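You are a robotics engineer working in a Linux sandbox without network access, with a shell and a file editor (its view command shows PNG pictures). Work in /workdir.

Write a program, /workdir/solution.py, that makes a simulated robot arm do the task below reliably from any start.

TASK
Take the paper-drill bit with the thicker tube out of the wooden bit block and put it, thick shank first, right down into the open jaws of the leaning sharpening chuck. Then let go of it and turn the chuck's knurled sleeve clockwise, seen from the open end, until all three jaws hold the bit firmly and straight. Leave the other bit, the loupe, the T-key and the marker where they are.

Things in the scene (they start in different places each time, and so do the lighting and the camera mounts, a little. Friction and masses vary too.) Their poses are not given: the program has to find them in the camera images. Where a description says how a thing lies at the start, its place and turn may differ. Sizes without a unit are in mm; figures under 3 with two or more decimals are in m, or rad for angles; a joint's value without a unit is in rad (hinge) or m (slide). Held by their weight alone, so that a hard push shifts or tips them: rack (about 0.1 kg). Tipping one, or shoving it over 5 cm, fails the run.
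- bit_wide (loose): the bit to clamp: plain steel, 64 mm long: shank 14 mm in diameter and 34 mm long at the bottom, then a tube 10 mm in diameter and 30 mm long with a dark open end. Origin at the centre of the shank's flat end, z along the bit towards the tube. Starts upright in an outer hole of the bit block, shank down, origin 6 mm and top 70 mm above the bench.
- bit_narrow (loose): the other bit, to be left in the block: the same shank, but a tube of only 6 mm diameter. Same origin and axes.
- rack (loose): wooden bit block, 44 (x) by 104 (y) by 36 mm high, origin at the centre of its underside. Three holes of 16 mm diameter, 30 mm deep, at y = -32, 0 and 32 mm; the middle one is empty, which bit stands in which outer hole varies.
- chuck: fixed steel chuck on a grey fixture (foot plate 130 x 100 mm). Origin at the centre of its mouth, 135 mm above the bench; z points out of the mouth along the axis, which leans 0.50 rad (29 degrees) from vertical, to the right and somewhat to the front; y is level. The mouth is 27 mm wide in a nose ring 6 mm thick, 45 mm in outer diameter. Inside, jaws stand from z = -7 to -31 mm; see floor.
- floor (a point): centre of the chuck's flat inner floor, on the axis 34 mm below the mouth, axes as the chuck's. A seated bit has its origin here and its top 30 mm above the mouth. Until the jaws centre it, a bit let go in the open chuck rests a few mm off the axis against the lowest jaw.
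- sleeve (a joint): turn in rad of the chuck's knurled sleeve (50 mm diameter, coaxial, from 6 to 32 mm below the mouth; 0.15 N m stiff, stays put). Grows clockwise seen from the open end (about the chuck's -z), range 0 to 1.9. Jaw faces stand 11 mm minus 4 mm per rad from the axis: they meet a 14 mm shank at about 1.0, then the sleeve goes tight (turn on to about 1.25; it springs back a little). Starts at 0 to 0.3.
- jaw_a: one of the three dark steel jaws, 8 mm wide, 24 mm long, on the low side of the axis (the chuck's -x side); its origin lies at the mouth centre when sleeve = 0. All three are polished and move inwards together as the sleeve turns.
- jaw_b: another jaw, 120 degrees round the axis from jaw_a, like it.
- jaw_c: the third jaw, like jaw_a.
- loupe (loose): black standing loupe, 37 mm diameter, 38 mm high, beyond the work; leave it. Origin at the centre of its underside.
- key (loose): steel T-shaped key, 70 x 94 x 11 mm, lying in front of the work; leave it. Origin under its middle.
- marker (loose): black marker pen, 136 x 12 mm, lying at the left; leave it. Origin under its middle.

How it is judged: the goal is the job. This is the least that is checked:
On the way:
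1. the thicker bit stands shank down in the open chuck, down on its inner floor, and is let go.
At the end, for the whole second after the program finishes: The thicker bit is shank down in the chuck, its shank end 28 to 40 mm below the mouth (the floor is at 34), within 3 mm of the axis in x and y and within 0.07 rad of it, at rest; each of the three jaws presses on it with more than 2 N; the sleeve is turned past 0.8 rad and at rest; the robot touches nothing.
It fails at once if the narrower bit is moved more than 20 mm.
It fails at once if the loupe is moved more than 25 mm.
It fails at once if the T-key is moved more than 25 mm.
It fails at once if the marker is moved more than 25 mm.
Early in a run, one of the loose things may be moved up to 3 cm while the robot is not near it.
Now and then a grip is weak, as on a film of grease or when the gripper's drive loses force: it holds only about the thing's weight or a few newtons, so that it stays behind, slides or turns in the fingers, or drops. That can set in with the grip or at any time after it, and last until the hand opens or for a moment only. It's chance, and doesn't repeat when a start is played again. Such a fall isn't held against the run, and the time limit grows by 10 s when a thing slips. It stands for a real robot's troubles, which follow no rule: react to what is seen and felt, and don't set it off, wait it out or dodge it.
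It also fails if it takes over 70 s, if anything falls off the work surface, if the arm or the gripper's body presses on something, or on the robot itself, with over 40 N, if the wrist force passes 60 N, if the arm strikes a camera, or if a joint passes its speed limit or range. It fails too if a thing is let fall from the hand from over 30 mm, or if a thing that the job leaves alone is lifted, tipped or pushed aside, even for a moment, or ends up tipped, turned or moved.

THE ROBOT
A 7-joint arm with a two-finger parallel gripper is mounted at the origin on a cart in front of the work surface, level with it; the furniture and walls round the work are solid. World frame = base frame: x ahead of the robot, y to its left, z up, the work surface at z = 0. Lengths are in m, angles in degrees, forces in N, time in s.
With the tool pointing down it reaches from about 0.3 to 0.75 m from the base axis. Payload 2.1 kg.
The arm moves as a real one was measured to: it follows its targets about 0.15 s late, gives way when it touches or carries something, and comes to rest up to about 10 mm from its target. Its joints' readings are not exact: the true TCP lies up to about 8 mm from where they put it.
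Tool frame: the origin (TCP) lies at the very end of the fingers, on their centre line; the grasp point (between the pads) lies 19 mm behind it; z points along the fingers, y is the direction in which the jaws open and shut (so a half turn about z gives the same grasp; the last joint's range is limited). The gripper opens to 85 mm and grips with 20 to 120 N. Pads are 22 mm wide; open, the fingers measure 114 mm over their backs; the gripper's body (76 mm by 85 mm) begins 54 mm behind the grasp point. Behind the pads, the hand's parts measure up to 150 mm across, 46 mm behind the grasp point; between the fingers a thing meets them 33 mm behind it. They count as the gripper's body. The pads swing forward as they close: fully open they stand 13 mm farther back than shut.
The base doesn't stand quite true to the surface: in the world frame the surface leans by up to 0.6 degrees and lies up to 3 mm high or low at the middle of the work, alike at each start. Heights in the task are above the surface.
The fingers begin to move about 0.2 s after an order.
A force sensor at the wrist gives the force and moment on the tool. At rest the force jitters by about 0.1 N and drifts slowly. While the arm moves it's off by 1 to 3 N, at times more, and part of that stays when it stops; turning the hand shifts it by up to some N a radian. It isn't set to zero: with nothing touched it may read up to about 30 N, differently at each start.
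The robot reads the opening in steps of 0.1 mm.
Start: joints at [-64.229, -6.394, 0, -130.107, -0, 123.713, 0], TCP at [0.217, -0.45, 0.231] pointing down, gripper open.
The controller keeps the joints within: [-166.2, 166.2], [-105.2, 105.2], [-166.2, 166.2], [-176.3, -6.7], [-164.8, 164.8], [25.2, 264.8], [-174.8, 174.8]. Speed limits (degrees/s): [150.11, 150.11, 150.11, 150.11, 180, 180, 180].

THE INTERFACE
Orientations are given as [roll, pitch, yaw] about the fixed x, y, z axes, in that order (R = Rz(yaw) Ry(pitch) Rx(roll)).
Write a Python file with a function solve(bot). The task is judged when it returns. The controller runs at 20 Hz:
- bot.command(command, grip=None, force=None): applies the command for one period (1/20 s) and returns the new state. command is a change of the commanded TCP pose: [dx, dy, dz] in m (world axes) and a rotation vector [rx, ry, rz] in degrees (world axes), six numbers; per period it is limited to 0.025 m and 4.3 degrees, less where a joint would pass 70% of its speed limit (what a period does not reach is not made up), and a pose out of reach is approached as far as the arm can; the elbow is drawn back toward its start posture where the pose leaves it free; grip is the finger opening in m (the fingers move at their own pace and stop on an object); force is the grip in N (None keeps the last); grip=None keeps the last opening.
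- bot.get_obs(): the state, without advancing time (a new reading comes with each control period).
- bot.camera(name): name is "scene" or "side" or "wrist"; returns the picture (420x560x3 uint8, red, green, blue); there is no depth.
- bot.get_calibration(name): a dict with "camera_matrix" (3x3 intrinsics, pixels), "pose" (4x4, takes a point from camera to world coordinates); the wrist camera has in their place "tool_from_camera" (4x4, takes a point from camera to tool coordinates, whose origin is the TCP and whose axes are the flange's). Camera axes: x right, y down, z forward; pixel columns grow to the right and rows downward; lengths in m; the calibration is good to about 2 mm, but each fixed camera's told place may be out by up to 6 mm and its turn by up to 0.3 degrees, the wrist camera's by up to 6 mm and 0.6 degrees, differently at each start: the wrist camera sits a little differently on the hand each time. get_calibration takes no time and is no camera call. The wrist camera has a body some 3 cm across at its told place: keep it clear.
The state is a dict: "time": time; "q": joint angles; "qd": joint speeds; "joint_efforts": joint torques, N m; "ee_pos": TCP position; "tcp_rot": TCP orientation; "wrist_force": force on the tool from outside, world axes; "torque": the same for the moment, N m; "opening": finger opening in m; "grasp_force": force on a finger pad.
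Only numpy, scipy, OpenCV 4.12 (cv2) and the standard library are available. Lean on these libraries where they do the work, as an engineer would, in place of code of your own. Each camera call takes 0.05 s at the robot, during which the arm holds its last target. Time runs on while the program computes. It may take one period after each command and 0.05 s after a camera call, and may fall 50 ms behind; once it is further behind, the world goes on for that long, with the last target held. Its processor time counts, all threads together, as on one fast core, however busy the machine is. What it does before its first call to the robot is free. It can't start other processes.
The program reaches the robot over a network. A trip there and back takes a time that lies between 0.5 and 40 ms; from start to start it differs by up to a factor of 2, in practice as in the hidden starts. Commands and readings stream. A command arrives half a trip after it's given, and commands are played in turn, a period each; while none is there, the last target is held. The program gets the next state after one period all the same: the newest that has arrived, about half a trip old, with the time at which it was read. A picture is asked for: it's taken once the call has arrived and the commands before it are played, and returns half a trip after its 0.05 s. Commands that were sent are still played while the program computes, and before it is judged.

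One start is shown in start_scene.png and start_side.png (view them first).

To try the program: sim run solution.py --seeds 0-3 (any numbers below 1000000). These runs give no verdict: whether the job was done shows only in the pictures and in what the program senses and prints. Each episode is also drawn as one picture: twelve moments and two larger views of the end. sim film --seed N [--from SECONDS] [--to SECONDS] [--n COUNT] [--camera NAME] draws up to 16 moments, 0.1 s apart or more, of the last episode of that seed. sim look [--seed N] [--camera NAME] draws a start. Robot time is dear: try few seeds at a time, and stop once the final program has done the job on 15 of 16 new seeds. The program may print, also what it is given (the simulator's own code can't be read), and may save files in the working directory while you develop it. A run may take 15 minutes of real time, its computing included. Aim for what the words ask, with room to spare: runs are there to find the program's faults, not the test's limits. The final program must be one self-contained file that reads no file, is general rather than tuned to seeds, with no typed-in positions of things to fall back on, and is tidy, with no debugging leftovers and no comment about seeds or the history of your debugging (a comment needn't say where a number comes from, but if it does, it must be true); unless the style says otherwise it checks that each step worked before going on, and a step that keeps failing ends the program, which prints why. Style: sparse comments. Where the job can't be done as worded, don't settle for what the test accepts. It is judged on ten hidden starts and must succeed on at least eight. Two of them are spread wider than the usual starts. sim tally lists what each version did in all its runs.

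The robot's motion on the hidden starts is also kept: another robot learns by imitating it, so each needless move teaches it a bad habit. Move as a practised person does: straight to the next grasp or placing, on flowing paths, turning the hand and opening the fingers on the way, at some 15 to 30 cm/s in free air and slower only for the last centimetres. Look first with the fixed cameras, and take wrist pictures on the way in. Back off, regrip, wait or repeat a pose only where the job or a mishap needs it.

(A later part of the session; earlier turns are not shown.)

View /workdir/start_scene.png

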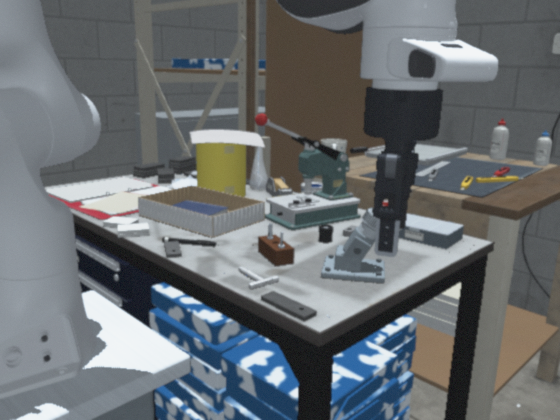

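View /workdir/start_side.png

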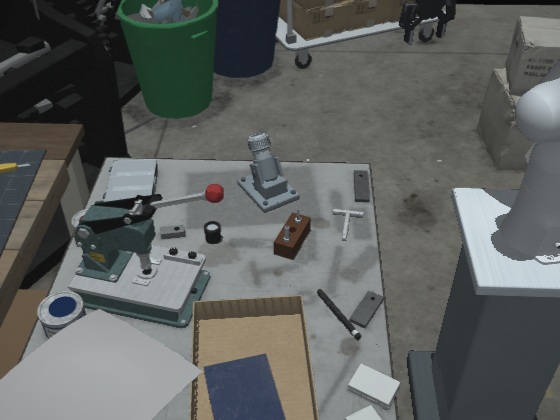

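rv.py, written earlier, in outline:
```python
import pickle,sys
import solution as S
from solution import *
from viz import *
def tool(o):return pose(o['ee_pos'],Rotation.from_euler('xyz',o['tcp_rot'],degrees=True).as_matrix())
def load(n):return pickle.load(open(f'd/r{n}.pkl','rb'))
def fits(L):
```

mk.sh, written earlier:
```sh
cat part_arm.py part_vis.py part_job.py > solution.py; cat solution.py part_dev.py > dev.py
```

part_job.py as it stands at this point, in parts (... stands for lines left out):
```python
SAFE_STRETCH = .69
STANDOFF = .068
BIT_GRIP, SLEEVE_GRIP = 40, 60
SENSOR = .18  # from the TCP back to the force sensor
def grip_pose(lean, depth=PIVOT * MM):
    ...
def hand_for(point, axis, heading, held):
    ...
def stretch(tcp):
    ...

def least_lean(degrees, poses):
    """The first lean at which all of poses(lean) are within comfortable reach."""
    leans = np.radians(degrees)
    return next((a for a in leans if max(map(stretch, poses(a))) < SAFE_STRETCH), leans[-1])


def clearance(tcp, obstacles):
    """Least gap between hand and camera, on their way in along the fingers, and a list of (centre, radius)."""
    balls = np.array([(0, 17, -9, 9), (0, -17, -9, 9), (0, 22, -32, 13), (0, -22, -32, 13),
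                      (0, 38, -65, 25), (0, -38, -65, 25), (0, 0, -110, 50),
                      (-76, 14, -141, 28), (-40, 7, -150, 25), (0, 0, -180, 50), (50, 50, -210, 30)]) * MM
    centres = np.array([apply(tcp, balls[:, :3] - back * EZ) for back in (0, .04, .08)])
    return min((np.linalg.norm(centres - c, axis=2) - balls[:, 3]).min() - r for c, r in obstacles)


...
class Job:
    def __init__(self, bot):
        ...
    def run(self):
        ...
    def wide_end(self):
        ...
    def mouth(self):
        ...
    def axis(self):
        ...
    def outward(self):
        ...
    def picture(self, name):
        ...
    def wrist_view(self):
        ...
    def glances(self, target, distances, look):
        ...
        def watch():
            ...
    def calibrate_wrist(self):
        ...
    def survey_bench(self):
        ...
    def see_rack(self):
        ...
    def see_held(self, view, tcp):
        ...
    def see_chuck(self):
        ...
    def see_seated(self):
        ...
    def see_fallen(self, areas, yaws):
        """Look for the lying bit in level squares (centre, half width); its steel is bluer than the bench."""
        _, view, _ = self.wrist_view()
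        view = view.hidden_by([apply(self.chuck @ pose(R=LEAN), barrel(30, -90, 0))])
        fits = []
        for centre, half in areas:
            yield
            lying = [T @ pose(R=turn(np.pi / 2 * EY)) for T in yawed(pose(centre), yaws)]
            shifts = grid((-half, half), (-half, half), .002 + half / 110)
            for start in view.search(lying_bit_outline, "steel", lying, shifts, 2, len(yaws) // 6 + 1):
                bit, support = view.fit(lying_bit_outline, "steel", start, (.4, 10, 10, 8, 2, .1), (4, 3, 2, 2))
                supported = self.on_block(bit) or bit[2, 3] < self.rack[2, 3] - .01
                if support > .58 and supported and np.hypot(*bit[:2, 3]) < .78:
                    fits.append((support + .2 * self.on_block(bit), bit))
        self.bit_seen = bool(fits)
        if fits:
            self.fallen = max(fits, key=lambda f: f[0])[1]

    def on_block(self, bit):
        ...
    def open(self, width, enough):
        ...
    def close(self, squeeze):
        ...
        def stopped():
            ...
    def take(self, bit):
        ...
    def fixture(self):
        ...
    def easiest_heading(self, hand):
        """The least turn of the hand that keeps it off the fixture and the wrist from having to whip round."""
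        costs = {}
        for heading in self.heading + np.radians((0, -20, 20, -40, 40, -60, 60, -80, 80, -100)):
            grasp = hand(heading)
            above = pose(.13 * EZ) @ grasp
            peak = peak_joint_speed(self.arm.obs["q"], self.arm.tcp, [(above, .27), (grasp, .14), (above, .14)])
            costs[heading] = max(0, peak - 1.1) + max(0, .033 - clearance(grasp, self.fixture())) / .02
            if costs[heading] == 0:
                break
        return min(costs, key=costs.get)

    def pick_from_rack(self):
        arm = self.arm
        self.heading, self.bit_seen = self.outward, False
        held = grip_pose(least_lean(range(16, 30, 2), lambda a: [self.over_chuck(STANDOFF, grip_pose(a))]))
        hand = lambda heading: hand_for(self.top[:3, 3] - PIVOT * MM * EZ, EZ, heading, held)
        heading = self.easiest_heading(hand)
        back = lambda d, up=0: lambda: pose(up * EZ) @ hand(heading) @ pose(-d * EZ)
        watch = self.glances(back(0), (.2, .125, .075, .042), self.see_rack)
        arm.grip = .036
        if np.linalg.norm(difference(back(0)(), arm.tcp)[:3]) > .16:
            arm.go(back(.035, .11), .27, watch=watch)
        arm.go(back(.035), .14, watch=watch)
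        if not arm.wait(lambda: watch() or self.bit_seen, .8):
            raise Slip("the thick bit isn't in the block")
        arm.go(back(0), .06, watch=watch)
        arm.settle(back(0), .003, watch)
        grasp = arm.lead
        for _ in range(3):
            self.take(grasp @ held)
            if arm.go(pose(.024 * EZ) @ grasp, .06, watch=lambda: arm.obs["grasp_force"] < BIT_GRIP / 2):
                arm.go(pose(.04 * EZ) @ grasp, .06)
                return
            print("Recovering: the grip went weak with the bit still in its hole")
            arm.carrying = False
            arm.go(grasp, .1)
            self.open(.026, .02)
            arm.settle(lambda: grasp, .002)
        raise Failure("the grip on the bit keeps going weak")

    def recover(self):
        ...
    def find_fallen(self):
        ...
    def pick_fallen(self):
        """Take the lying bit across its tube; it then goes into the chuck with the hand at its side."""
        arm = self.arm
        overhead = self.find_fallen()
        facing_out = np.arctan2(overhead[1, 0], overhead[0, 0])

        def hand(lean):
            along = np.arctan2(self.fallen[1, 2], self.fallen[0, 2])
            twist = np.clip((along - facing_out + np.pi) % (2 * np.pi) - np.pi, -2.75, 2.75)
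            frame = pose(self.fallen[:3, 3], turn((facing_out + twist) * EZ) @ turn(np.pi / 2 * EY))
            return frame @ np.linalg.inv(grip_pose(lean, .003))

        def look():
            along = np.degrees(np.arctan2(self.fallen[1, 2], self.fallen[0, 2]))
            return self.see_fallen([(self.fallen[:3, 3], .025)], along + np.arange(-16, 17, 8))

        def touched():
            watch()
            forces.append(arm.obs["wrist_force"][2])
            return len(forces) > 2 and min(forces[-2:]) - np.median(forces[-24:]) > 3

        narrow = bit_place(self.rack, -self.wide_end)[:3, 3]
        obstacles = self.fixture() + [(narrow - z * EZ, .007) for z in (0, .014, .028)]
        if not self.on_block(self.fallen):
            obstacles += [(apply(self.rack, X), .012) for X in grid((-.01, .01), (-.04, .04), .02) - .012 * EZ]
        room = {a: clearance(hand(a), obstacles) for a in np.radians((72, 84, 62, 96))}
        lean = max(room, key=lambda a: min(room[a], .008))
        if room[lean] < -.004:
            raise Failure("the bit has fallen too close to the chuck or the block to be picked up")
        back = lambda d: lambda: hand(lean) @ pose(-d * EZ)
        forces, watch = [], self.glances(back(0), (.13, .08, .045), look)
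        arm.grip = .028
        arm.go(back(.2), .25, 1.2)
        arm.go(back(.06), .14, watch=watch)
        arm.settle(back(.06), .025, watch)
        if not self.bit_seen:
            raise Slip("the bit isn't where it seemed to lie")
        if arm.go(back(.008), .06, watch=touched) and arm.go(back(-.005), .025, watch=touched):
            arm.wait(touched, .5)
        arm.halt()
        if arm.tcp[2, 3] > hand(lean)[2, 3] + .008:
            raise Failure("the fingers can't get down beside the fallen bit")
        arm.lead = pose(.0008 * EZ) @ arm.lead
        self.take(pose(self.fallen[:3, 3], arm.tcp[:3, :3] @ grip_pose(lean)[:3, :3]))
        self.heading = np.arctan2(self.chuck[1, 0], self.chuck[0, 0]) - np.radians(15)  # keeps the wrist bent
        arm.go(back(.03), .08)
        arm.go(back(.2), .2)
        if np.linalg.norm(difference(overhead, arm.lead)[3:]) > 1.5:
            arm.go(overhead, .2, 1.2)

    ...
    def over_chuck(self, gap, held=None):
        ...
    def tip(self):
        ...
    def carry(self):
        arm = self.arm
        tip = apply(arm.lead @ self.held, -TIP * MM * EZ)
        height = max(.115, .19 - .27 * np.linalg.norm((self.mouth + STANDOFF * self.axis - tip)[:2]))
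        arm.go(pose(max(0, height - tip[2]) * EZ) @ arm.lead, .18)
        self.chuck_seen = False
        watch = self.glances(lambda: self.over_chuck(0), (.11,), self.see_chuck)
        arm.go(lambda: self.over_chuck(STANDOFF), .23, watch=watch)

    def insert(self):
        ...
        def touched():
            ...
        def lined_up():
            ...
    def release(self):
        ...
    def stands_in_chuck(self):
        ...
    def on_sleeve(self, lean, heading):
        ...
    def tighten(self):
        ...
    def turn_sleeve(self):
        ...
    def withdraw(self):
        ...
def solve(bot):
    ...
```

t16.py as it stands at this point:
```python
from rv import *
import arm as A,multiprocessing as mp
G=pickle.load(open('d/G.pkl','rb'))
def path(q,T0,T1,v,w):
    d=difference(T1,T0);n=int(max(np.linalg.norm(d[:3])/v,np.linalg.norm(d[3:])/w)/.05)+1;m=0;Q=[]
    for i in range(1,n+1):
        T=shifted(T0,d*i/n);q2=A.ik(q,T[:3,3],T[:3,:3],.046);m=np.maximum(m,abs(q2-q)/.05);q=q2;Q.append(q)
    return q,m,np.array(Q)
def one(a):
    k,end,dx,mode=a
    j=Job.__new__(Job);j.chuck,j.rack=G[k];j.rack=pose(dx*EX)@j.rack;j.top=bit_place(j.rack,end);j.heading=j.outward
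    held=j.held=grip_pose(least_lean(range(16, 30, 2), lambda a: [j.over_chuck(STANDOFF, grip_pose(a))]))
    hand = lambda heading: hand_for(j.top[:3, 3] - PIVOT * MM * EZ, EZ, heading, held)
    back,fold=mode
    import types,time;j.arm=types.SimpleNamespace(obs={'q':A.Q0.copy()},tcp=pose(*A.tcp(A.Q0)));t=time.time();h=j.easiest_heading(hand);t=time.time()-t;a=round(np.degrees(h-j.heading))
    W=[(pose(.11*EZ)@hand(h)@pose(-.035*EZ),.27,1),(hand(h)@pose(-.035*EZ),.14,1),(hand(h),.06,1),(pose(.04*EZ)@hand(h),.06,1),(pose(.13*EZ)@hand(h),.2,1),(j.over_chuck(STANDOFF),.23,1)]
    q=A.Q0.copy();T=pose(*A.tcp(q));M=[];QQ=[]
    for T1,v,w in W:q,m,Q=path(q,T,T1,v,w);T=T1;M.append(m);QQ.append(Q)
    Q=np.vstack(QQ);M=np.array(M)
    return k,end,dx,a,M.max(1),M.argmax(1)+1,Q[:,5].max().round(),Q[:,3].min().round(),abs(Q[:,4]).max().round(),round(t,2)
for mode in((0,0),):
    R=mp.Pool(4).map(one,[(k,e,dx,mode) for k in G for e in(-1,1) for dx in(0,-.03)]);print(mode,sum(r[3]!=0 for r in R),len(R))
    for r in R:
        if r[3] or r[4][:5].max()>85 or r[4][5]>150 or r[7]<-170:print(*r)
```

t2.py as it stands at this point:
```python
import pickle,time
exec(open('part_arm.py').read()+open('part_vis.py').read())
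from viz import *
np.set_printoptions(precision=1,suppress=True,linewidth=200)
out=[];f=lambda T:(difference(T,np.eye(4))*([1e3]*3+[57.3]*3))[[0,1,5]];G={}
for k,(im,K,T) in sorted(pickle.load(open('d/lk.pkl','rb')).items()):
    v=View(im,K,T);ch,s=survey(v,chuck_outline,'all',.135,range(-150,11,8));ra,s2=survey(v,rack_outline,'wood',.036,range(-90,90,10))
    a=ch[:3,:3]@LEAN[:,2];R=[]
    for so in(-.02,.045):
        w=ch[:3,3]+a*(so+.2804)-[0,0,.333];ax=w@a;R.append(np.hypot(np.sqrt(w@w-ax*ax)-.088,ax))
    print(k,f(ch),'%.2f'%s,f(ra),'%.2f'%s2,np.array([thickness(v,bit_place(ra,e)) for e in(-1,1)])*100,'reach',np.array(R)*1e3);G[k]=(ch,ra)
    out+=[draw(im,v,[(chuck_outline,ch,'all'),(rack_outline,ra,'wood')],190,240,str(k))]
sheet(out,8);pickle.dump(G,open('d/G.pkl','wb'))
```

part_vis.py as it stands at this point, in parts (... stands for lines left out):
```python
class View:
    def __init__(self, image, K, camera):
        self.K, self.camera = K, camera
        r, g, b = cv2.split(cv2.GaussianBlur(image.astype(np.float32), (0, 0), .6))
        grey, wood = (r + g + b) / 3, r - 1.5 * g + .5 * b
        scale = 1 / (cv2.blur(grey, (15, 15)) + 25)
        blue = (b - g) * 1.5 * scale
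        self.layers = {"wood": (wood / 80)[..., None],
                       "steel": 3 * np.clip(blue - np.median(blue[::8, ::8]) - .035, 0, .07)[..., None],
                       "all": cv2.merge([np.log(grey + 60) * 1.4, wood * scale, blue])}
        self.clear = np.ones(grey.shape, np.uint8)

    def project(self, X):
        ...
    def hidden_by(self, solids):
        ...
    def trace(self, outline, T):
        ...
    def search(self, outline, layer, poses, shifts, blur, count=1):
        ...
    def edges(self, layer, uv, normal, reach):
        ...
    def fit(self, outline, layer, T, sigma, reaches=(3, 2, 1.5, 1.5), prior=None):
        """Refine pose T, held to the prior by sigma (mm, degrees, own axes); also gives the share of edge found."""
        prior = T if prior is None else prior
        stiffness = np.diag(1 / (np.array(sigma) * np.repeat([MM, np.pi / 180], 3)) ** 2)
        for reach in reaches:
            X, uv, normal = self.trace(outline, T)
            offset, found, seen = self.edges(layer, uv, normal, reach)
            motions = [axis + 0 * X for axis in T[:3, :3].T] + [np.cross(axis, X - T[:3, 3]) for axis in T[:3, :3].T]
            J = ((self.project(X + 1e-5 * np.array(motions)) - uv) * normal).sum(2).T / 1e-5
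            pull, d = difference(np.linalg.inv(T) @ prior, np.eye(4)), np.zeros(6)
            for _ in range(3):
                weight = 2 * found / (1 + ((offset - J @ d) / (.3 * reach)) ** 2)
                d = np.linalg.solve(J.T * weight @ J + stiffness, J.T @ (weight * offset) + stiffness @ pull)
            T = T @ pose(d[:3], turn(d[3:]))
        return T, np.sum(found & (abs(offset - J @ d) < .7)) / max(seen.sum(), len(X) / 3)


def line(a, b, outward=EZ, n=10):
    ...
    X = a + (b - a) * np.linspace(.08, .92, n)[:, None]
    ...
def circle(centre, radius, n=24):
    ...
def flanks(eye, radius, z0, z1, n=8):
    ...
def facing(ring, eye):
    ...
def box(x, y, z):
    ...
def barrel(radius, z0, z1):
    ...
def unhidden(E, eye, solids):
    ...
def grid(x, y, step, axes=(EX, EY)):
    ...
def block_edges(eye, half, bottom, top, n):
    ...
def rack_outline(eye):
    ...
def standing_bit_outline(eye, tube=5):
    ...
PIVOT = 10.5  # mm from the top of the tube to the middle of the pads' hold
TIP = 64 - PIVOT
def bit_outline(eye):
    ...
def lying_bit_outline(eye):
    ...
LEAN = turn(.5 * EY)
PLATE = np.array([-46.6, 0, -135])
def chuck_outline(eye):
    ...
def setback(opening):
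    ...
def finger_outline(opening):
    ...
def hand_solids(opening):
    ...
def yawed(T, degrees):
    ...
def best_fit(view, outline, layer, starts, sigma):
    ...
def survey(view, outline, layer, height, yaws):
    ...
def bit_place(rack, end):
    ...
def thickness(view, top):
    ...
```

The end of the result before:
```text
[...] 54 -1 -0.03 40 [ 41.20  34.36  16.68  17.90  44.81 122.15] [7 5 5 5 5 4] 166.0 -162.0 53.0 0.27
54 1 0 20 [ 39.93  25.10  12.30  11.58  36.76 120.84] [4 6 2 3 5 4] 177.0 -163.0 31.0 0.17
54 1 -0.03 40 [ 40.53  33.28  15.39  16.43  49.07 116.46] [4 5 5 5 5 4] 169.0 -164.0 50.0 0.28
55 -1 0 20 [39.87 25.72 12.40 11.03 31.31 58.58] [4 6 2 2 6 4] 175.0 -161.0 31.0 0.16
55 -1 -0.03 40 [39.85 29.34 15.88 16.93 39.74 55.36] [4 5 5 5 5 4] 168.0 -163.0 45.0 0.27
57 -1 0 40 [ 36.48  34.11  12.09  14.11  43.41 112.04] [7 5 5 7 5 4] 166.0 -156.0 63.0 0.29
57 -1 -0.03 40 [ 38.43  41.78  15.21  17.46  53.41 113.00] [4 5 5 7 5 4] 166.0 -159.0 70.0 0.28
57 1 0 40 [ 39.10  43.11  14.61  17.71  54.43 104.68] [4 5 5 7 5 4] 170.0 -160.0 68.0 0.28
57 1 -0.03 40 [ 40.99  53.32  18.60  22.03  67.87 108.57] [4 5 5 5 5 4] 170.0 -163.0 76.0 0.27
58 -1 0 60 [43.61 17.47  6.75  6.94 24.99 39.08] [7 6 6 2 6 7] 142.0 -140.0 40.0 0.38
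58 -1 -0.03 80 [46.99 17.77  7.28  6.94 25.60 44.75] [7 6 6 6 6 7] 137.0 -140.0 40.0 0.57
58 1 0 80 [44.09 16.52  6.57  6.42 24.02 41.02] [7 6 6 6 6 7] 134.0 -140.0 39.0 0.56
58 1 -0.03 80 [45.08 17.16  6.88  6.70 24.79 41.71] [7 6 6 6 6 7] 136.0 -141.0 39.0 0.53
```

```bash
cd /workdir && python3 - <<'E'
s=open('part_job.py').read()
def R(a,b):
    global s
    assert s.count(a)==1,a
    s=s.replace(a,b)
R("(0, -20, 20, -40, 40, -60, 60, -80, 80, -100)","(0, 20, 40, -20, 60, -40, 80, -60, -80, -100)")
R('''def clearance(tcp, obstacles):
    """Least gap between hand and camera, on their way in along the fingers, and a list of (centre, radius)."""''','''def raised(tcp, height):
    """Higher up: back along the fingers when far out, straight up where that would fold the arm."""
    way = tcp[:3, 2] / tcp[2, 2] if np.hypot(*tcp[:2, 3]) > .57 else EZ
    return pose(height * way) @ tcp


def clearance(tcp, obstacles):
    """Least gap between hand and camera, on their way down, and a list of (centre, radius)."""''')
R("    centres = np.array([apply(tcp, balls[:, :3] - back * EZ) for back in (0, .04, .08)])","    path = tcp, tcp @ pose(-.035 * EZ), raised(tcp, .04), raised(tcp, .08)\n    centres = np.array([apply(T, balls[:, :3]) for T in path])")
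R("above = pose(.13 * EZ) @ grasp","above = raised(grasp, .14)")
R("        back = lambda d, up=0: lambda: pose(up * EZ) @ hand(heading) @ pose(-d * EZ)\n","        back = lambda d: lambda: hand(heading) @ pose(-d * EZ)\n")
R("arm.go(back(.035, .11), .27, watch=watch)","arm.go(lambda: raised(back(.035)(), .11), .27, watch=watch)")
R("arm.go(pose(max(0, height - tip[2]) * EZ) @ arm.lead, .18)","arm.go(raised(arm.lead, max(0, height - tip[2])), .18)")
# a continuous blend, so that the goal doesn't jump as the estimate is refined
R("    way = tcp[:3, 2] / tcp[2, 2] if np.hypot(*tcp[:2, 3]) > .57 else EZ\n    return pose(height * way) @ tcp","    far = np.clip((np.hypot(*tcp[:2, 3]) - .52) / .07, 0, 1)\n    return pose(height * (far * tcp[:3, 2] / tcp[2, 2] + (1 - far) * EZ)) @ tcp")
open('part_job.py','w').write(s)
s=open('t16.py').read()
s=s.replace("pose(.11*EZ)@hand(h)@pose(-.035*EZ)","raised(hand(h)@pose(-.035*EZ),.11)").replace("(pose(.13*EZ)@hand(h),.2,1)","(raised(pose(.04*EZ)@hand(h),.09),.18,1)").replace("if r[3] or r[4][:5]","if r[3]<0 or r[4][:5]").replace("(0,-.03)","(0,-.04,.04)")
open('t16.py','w').write(s)
E
sh mk.sh; OMP_NUM_THREADS=1 python3 t16.py; (cat dev.py; echo "WHEN=0.95"; cat f_drop3.py) > test_d.py; sim run test_d.py --seeds 9
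```

```text
(0, 0) 87 360
0 1 -0.04 0 [ 39.27  93.38  26.08  26.25  95.23 126.22] [4 5 3 3 5 4] 188.0 -160.0 28.0 0.06
15 -1 -0.04 0 [ 44.81  36.53 127.06 124.33  40.33  66.09] [4 6 1 1 6 4] 183.0 -171.0 38.0 0.05
19 -1 0 -80 [ 52.26  18.32   9.67   7.52  19.71 116.09] [7 3 3 5 6 7] 143.0 -148.0 35.0 0.5
19 -1 -0.04 -100 [ 61.00  18.71  10.94   7.75  20.41 108.22] [7 3 3 5 6 7] 142.0 -148.0 33.0 0.53
19 -1 0.04 -20 [ 29.35  20.06   8.85   7.32  25.36 121.60] [4 2 2 2 2 7] 163.0 -147.0 28.0 0.23
22 -1 -0.04 -80 [ 58.92  20.55  13.91  11.62  23.10 117.74] [7 5 3 5 5 7] 148.0 -151.0 39.0 0.48
45 -1 0 20 [ 41.52  41.16  14.07  16.80  46.71 150.64] [7 5 5 7 5 4] 168.0 -154.0 67.0 0.1
45 -1 0.04 0 [ 35.54  33.61  12.10  17.54  43.40 162.76] [4 5 2 3 5 4] 181.0 -154.0 49.0 0.05
seed 9: ran (29.13 s, 3.09 s of it while the program computed)
  peaks (forces smoothed over 0.04 s; joint_speed as a share of its limit): {'wrist_N': 2.33, 'joint_speed': 0.5}
  printed:
    Recovering: the bit slipped out of the fingers
    Recovering: the bit isn't where it seemed to lie
    Recovering: the bit isn't where it seemed to lie
    Recovering: the bit isn't where it seemed to lie
    Recovering: the bit isn't where it seemed to lie
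    Stopped: the bit keeps getting away
    off None log 098301 pick_from_rack@0.1 close@4.6 carry@5.7 pick_fallen@7.2 find_fallen@7.2 pick_fallen@10.6 find_fallen@10.6 pick_fallen@16.3 find_fallen@16.3 pick_fallen@22.0 find_fallen@22.0
seed 9 drawn, picture: /workdir/pics/film_21_9.png
1 run
```

```bash
cd /workdir && python3 rv.py 098301 | tail -22
```

View /workdir/m1.png

```text
0.05 rack_outline           [452.2  69.5  35.8   0.0  -0.1  -7.0] 0.94
2.73 rack_outline           [455.7  57.2  38.1  -0.1   0.1  -8.2] 0.94
2.73 standing_bit_outline   [450.7  25.6  72.2  -0.3  -0.0  -8.2] 0.70
3.27 rack_outline           [454.5  58.2  40.4  -0.0   0.1  -8.2] 0.96
3.27 standing_bit_outline   [449.7  26.8  74.4  -0.2   0.1  -8.2] 0.75
3.67 rack_outline           [454.7  59.3  40.3  -0.2   0.1  -8.3] 0.89
3.67 standing_bit_outline   [449.8  27.9  74.4  -0.4  -0.2  -8.3] 0.78
3.98 rack_outline           [455.0  59.7  41.0  -0.1   0.1  -8.3] 0.92
3.98 standing_bit_outline   [450.2  28.4  75.1  -0.5   0.1  -8.3] 0.84
7.13 bit_outline            [ -0.9  -0.1 -10.6  -0.2 -15.0   0.4] 0.13
8.18 lying_bit_outline      [545.4  47.4  11.9   3.4  88.6  -3.6] 0.81
10.39 lying_bit_outline      [543.5  49.4  11.8   2.1  88.6  -2.2] 0.52
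12.14 lying_bit_outline      [545.3  48.0  11.9   3.3  89.5  -3.3] 0.54
13.88 lying_bit_outline      [545.9  46.1  12.0   3.2  89.5  -3.3] 0.65
16.03 lying_bit_outline      [543.5  48.5  11.9   2.8  88.7  -2.9] 0.56
17.83 lying_bit_outline      [ 502.8   52.3   12.0 -125.9    1.3  127.5] 0.50
19.53 lying_bit_outline      [546.2  46.4  12.0   2.3  90.8  -2.2] 0.69
21.66 lying_bit_outline      [543.4  48.4  11.9   3.4  88.4  -3.4] 0.52
23.46 lying_bit_outline      [ 502.8   50.5   12.0 -123.0    7.2  124.5] 0.50
25.16 lying_bit_outline      [546.3  46.3  11.9   2.9  91.1  -2.7] 0.67
27.32 lying_bit_outline      [543.8  48.6  11.9   3.3  89.3  -3.4] 0.46
27.73 lying_bit_outline      [543.7  50.1  11.8   3.0  88.9  -3.0] 0.50
```

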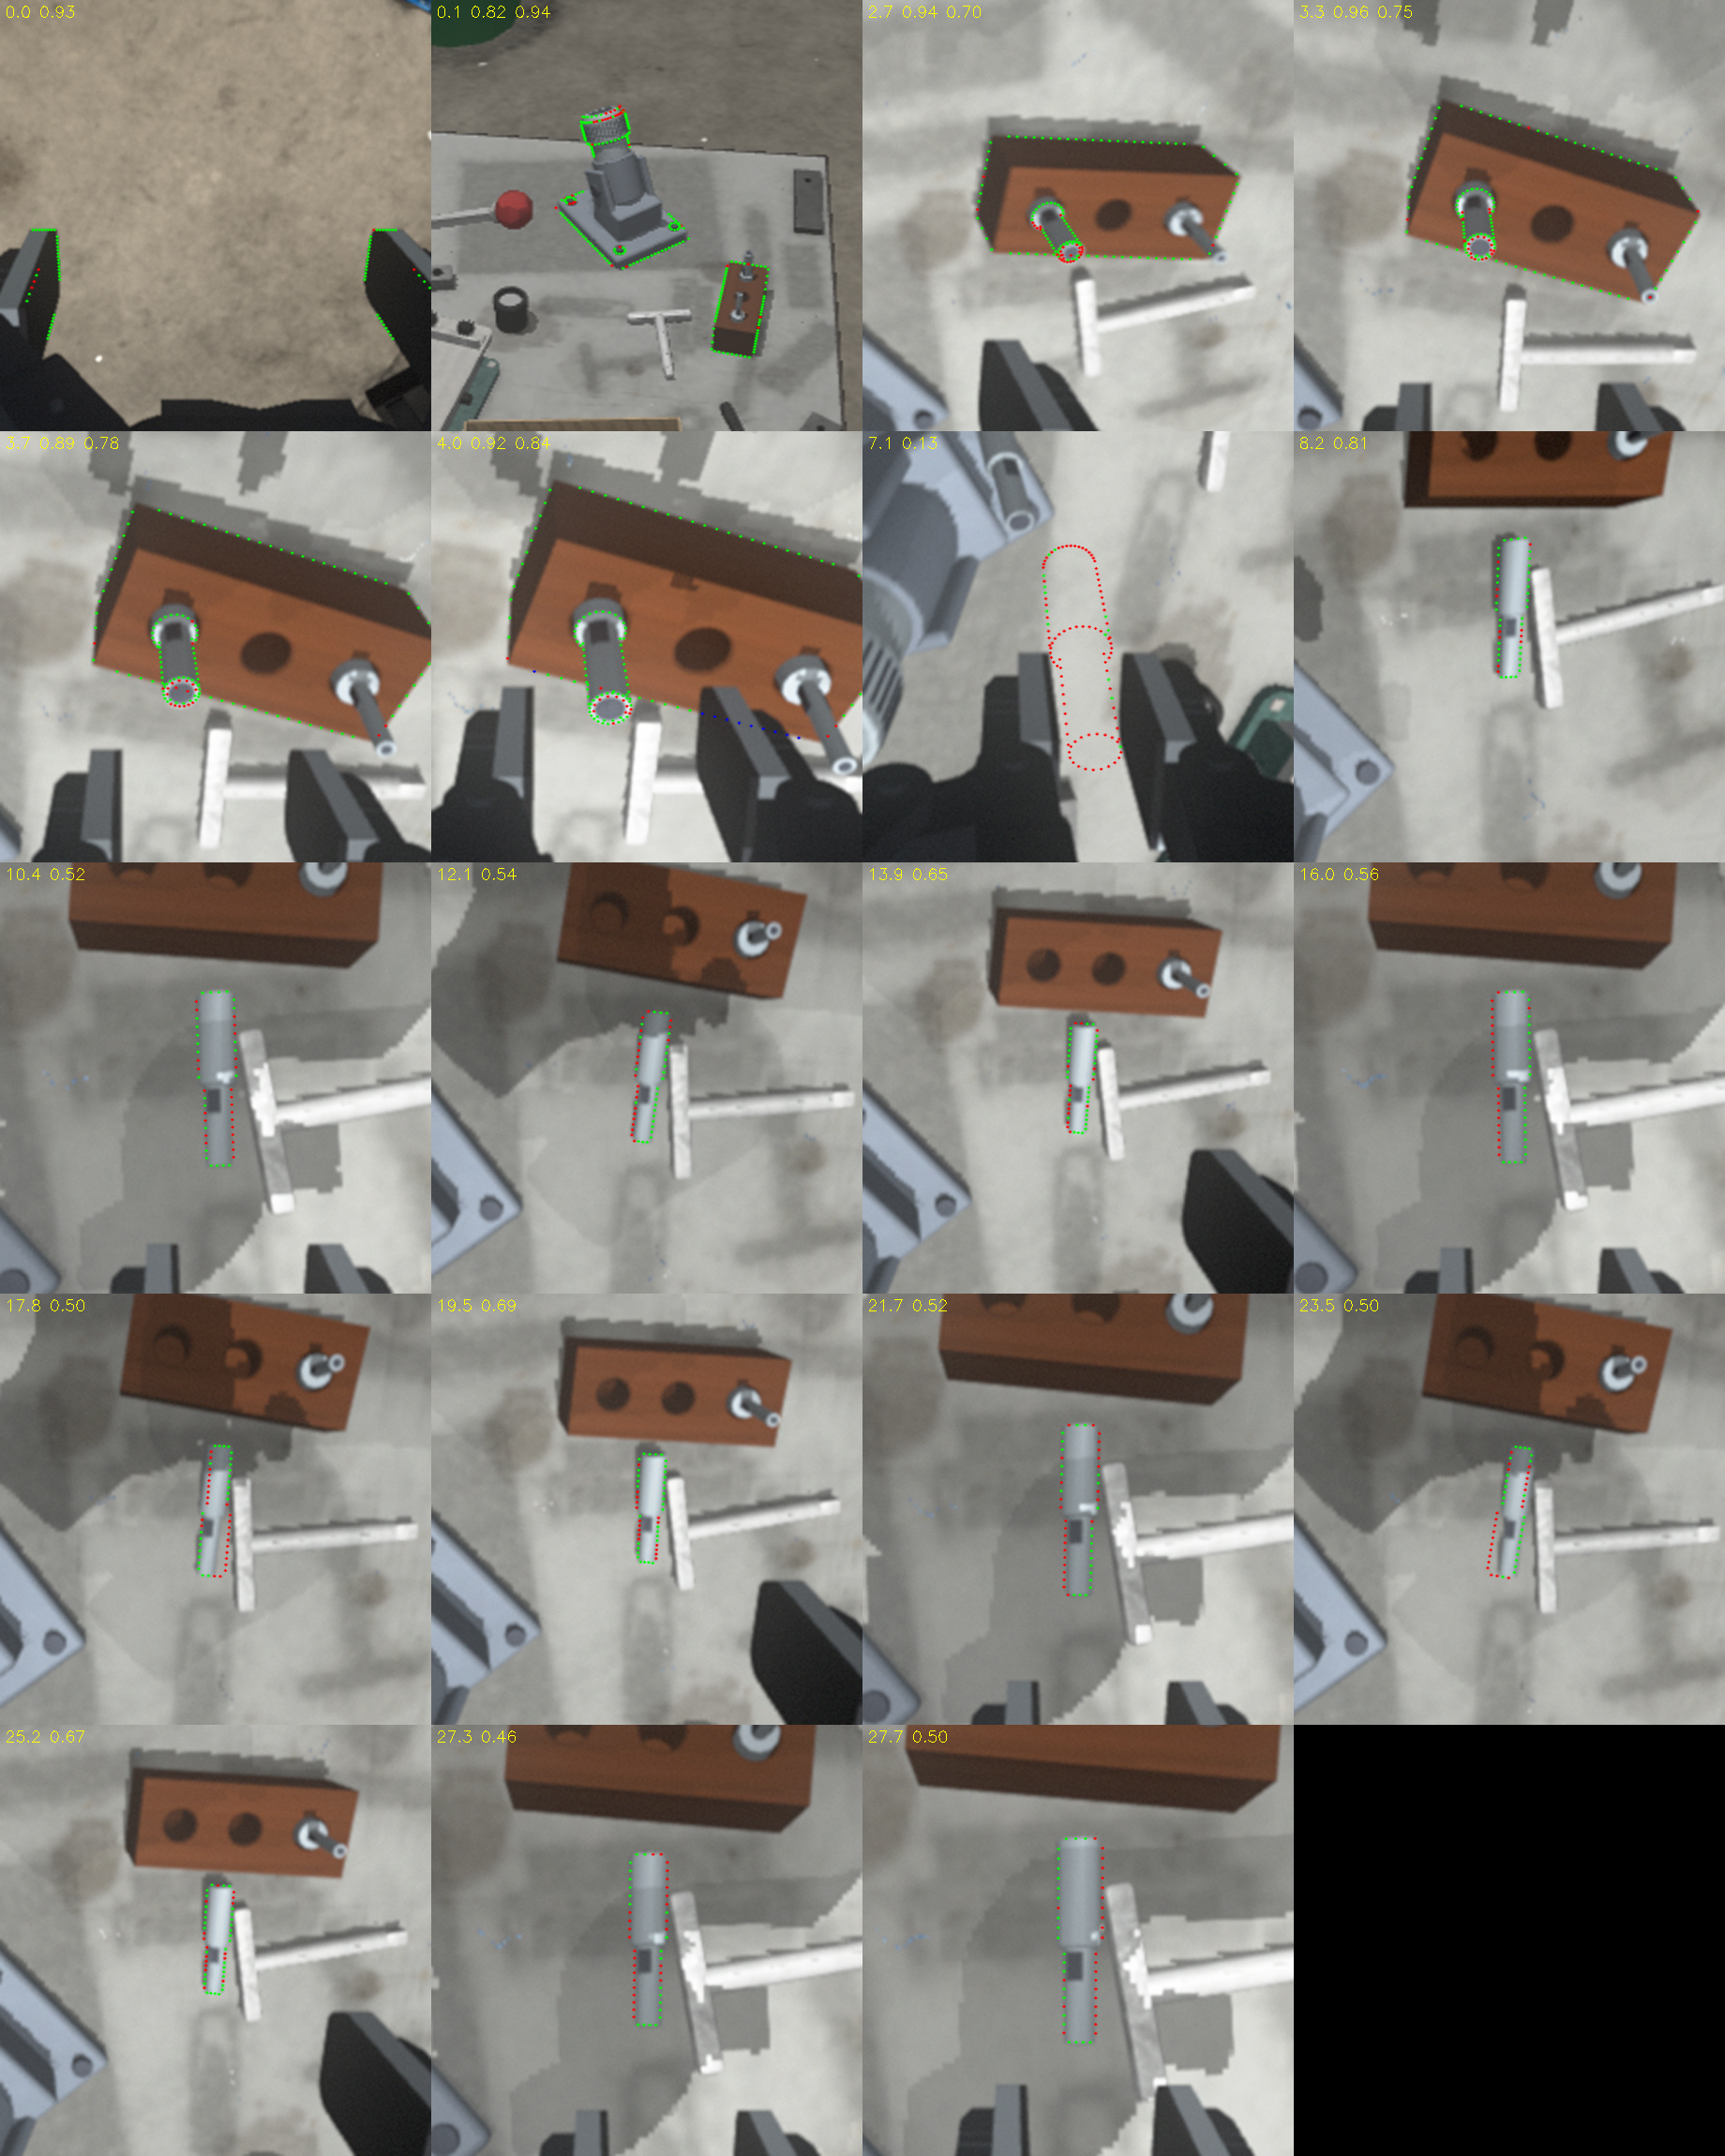

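```bash
cd /workdir && python3 - <<'E'
s=open('part_vis.py').read()
s=s.replace("        return T, np.sum(found & (abs(offset - J @ d) < .7))","        tolerance = 1.5 if layer == \"steel\" else .7\n        return T, np.sum(found & (abs(offset - J @ d) < tolerance))").replace("[::8, ::8]) - .035","[::8, ::8]) - .028")
open('part_vis.py','w').write(s)
s=open('part_job.py').read()
s=s.replace("arm.grip = .028","arm.grip = .021")
open('part_job.py','w').write(s)
E
sh mk.sh; cat > t17.py <<'E'
from rv import *
np.set_printoptions(precision=2)
cases=[]
for n in ('635072','656712'):
    L=load(n);i,a,cam=L['look'][0];cases.append((L,i,cam))
for n in('806819','098301'):
    L=load(n);cases+=[(L,i,c) for i,c in {F[0]:F[4] for F in L['fits'] if F[0]>=(len(L['pics'])-2 if n[0]=='8' else 7)}.items()]
for L,i,cam in cases:
    _,im,o,_=L['pics'][i];J=L['job']
    v=View(im,L['cal']['wrist']['camera_matrix'],cam).hidden_by([apply(tool(o),X) for X in hand_solids(o['opening'])]+[apply(J['chuck']@pose(R=LEAN),barrel(30,-90,0))])
    R=[]
    for ar,sp in ((np.r_[o['ee_pos'][:2],J['rack'][2,3]-.029],.22 if o['ee_pos'][2]>.2 else .06),(J['rack'][:3,3]+.007*EZ,.07)):
        lying = [T @ pose(R=turn(np.pi / 2 * EY)) for T in yawed(pose(ar), range(0,360,10))]
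        starts=v.search(lying_bit_outline,'steel',lying,grid((-sp,sp),(-sp,sp),.002+sp/110),2,7)
        R+=[v.fit(lying_bit_outline,'steel',T,(.4, 10, 10, 8, 2, .1),(4,3,2,2)) for T in starts]
    j=Job.__new__(Job);j.rack=J['rack']
    R=sorted([r for r in R if j.on_block(r[0]) or r[0][2,3]<j.rack[2,3]-.01],key=lambda r:-r[1]);U=[]
    for T,s in R:
        if all(np.linalg.norm(T[:3,3]-u[:3,3])>.008 for u,_ in U):U.append((T,s))
    print(' | '.join('%.2f %s %.0f'%(s,(T[:3,3]*1e3).astype(int),np.degrees(np.arctan2(T[1,2],T[0,2]))) for T,s in U[:4]))
E
python3 t17.py
```

```text
1.00 [499 205  47] 91 | 0.88 [506 215  11] 90 | 0.58 [588 -46  11] 30 | 0.56 [517 -81  11] -157
1.00 [589 -68  11] -68 | 0.56 [575 -27  11] 107 | 0.50 [611 -90  11] -157 | 0.48 [649 -72  11] 29
0.65 [524 -38  11] -79 | 0.50 [494 -38  11] -172 | 0.38 [514   2  11] 108 | 0.35 [514  16  11] 101
0.62 [267  -1  11] 88 | 0.60 [531 -39  11] -72 | 0.58 [267 -45  11] -88 | 0.58 [535 145  47] -127
0.98 [545  47  11] -4 | 0.62 [502  51  12] 178 | 0.50 [560 -45  12] 41 | 0.50 [ 566 -132   12] 131
0.96 [543  49  11] -3 | 0.42 [516  51  12] 169 | 0.35 [593 -16  12] 42
1.00 [545  48  11] -4 | 0.62 [502  49  11] 175 | 0.61 [624 -57  12] -49 | 0.50 [588 -23  12] 40
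0.98 [545  46  11] -4 | 0.67 [502  50  12] 171 | 0.52 [556 -49  12] -146 | 0.50 [526 -81  12] 131
0.96 [543  48  11] -4 | 0.40 [519  51  12] 170 | 0.35 [593 -17  12] 41
1.00 [545  48  11] -3 | 0.62 [502  49  12] 175 | 0.60 [624 -57  12] -49 | 0.50 [588 -23  12] 41
1.00 [546  46  11] -3 | 0.73 [503  50  12] 178 | 0.50 [526 -81  12] 131 | 0.50 [527 -73  12] -145
1.00 [543  49  11] -3 | 0.38 [519  49  12] -174 | 0.35 [595 -15  12] 41
0.98 [545  48  11] -3 | 0.69 [502  52  11] 178 | 0.50 [588 -23  12] 40 | 0.50 [526 -71  12] -145
1.00 [545  46  12] -4 | 0.56 [502  49  12] 172 | 0.50 [590 -24  12] 40 | 0.50 [527 -73  12] -145
0.96 [543  48  11] -4 | 0.42 [520  51  12] 170 | 0.35 [595 -16  12] 41
0.88 [543  49  11] -4 | 0.40 [507  53  12] 179 | 0.38 [595 -15  12] 41 | 0.23 [517  50  12] -171
```

```bash
cd /workdir && sed -i 's/if support > .58 and supported/if support > .7 and supported/' part_job.py && sh mk.sh; (cat dev.py; echo "WHEN=0.7"; cat f_drop3.py) > test_d.py; sim run test_d.py --seeds 6; python3 rv.py 656712 | tail -n +11
```

```text
seed 6: ran (24.18 s, 0.54 s of it while the program computed)
  peaks (forces smoothed over 0.04 s; joint_speed as a share of its limit): {'wrist_N': 8.73, 'joint_speed': 0.41}
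  printed:
    Recovering: the bit slipped out of the fingers
    Recovering: the bit stopped short of the chuck's floor
    Recovering: the bit stopped short of the chuck's floor
    Recovering: the bit stopped short of the chuck's floor
    Stopped: the bit won't go down into the chuck
    off None log 656712 pick_from_rack@0.2 close@4.6 carry@5.8 pick_fallen@7.0 find_fallen@7.0 close@12.1 carry@13.7 insert@14.9
seed 6 drawn, picture: /workdir/pics/film_22_6.png
1 run
4.07 standing_bit_outline   [547.9  84.0  74.6  -0.2  -0.3 -39.2] 0.71
7.92 lying_bit_outline      [589.3 -54.8  11.6  55.9  76.9 -55.8] 1.00
10.11 lying_bit_outline      [587.5 -54.7  11.7  55.3  75.9 -56.4] 1.00
10.46 lying_bit_outline      [587.6 -53.8  11.8  55.3  75.8 -56.4] 0.96
11.02 lying_bit_outline      [587.4 -53.1  11.9  54.7  74.9 -56.9] 0.96
14.42 bit_outline            [ -0.2  -0.1  -0.0   0.2 -81.5   0.4] 0.62
14.42 chuck_outline          [ 667.3 -178.7  135.9    0.6    0.9  -62.7] 0.75
14.97 bit_outline            [ -0.5  -0.1  -1.4   0.1 -81.1   0.3] 0.72
14.97 chuck_outline          [ 670.1 -178.7  137.1    0.0   -0.2  -63.7] 0.59
15.78 bit_outline            [ -1.2   0.1  -2.4   0.1 -81.3   0.3] 0.77
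15.78 chuck_outline          [ 670.2 -179.1  136.3    0.1   -0.3  -65.4] 0.51
16.12 bit_outline            [ -1.0  -0.0  -2.2   0.1 -80.6   0.3] 0.69
16.12 chuck_outline          [ 670.5 -178.4  137.0    0.2    0.6  -61.5] 0.55
18.18 bit_outline            [ -1.0   0.0  -2.2   0.1 -80.2   0.3] 0.68
18.18 chuck_outline          [ 670.2 -178.6  135.4   -0.1   -0.1  -62.2] 0.57
18.73 bit_outline            [ -0.9   0.0  -2.2   0.1 -80.7   0.3] 0.74
18.73 chuck_outline          [ 670.5 -179.7  136.9   -0.1   -0.8  -65.1] 0.67
20.93 bit_outline            [ -1.0  -0.0  -2.2   0.1 -80.5   0.3] 0.68
20.93 chuck_outline          [ 667.0 -179.2  137.5   -0.4   -0.4  -61.1] 0.62
21.48 bit_outline            [ -1.0   0.1  -2.3   0.1 -80.7   0.3] 0.74
21.48 chuck_outline          [ 666.9 -178.5  138.7   -0.2   -0.4  -63.0] 0.60
```

```bash
cd /workdir && cat > t18.py <<'E'
from rv import *
L=load(sys.argv[1]);t0=float(sys.argv[2]);L['fits']=[F for F in L['fits'] if L['pics'][F[0]][2]['time']>t0]
out=[]
for i in sorted({F[0] for F in L['fits']}):
    it=[]
    for nm in('bit_outline','chuck_outline'):
        C=[F for F in L['fits'] if F[0]==i and F[1]==nm]
        if C:F=max(C,key=lambda F:F[-1]);it.append((getattr(S,nm),F[7],'all'))
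    v=View(L['pics'][i][1],F[3],F[4]);v.clear=F[5]
    if it:out.append(draw(L['pics'][i][1],v,it,300,600,'%.1f'%L['pics'][i][2]['time']))
sheet(out[:6],3)
E
python3 t18.py 656712 14; python3 rv.py 656712 15.8 17.9 2
```

View /workdir/m1.png

```text
15.88 [ 684.1 -216.3  206.9] h79.7 err [-2.1 -1.8  3.2 -0.4  0.2 -0.4] F [ 0.3 -1.0 -2.1] Fa -1.3 M -0.09 q7 106.6 op 7.7 gf 42
15.97 [ 682.8 -214.6  203.0] h75.2 err [-2.4 -2.9  4.0 -0.6  0.3 -0.5] F [ 0.1 -0.7 -1.3] Fa -0.9 M -0.10 q7 107.1 op 7.7 gf 42
16.07 [ 682.6 -213.1  199.9] h71.8 err [-1.8 -3.5  4.6 -0.7  0.3 -0.5] F [-0.1 -0.8 -0.8] Fa -0.4 M -0.09 q7 107.5 op 7.7 gf 42
16.23 [ 681.9 -210.3  195.1] h66.3 err [-1.9 -2.3  3.0 -0.7  0.3 -0.4] F [-0.1 -1.1 -1.3] Fa -0.6 M -0.11 q7 108.0 op 7.7 gf 42
16.32 [ 681.9 -209.2  193.7] h64.6 err [-1.8 -1.5  2.5 -0.8  0.3 -0.4] F [ 0.1 -1.1 -2.2] Fa -1.5 M -0.11 q7 108.1 op 7.7 gf 42
16.43 [ 683.3 -209.1  194.4] h65.4 err [-0.3 -1.4  3.5 -0.8  0.1 -0.2] F [ 0.5 -0.7 -1.6] Fa -1.1 M -0.09 q7 108.1 op 7.7 gf 42
16.52 [ 684.8 -209.7  195.5] h67.0 err [ 1.2 -2.1  4.9 -0.9 -0.2 -0.1] F [ 0.4 -1.0 -0.9] Fa -0.3 M -0.09 q7 108.1 op 7.7 gf 42
16.62 [ 685.4 -209.8  195.7] h67.3 err [ 2.0 -2.6  5.5 -1.0 -0.4  0.0] F [ 0.3 -1.3 -1.6] Fa -0.8 M -0.12 q7 108.1 op 7.7 gf 42
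16.73 [ 685.3 -208.7  194.4] h65.7 err [ 2.2 -2.1  5.5 -0.9 -0.4  0.1] F [ 0.6 -1.3 -1.0] Fa -0.2 M -0.08 q7 108.1 op 7.7 gf 42
16.82 [ 683.4 -206.8  190.6] h61.1 err [ 0.9 -1.3  3.9 -0.7 -0.2  0.1] F [ 0.5 -0.6 -1.0] Fa -0.5 M -0.09 q7 108.2 op 7.7 gf 42
16.93 [ 680.7 -204.8  185.3] h55.1 err [-1.1 -0.9  1.9 -0.5  0.1  0.2] F [ 0.2 -1.1 -0.4] Fa 0.2 M -0.11 q7 108.5 op 7.7 gf 42
17.02 [ 679.6 -203.7  182.5] h51.9 err [-1.2 -1.7  2.9 -0.6  0.1  0.1] F [-0.9 -0.3  0.9] Fa 0.7 M -0.36 q7 108.8 op 7.7 gf 42
17.12 [ 679.2 -200.5  179.0] h47.4 err [-0.7 -0.5  3.7 -0.4  0.1  0.2] F [ 0.9 -4.6 11.5] Fa 12.3 M -0.58 q7 109.1 op 7.7 gf 43
17.23 [ 679.1 -200.8  179.1] h47.5 err [-0.1 -0.1 -0.3 -0.1 -0.1 -0.1] F [ 0.9 -2.7  8.5] Fa 8.8 M -0.32 q7 109.4 op 7.7 gf 43
17.32 [ 679.2 -201.2  179.8] h48.3 err [-0.1 -0.3  0.2 -0.2 -0.1 -0.1] F [-1.4  0.7  0.2] Fa -0.5 M -0.42 q7 109.5 op 7.7 gf 42
17.43 [ 680.2 -200.6  180.8] h49.2 err [ 0.7  0.7  0.3 -0.2 -0.3 -0.1] F [-0.9  0.8 -1.5] Fa -1.8 M -0.28 q7 109.5 op 7.7 gf 42
17.52 [ 682.5 -201.4  184.1] h52.9 err [ 2.6  1.0  1.5 -0.3 -0.3  0.1] F [ 0.8 -0.5 -1.7] Fa -1.2 M -0.08 q7 109.1 op 7.7 gf 42
17.62 [ 684.1 -204.5  187.8] h57.9 err [ 3.4 -0.6  1.9 -0.4 -0.2  0.2] F [ 0.2 -0.7 -1.8] Fa -1.3 M -0.09 q7 108.4 op 7.7 gf 42
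17.73 [ 684.9 -207.7  190.9] h62.1 err [ 3.1 -1.7  0.7 -0.5 -0.1  0.1] F [ 0.5 -1.0 -1.7] Fa -0.9 M -0.10 q7 107.7 op 7.7 gf 42
17.82 [ 686.1 -209.2  194.4] h66.1 err [ 3.1 -0.7 -0.7 -0.4 -0.1  0.2] F [ 0.2 -0.9 -1.8] Fa -1.2 M -0.09 q7 107.1 op 7.7 gf 42
```

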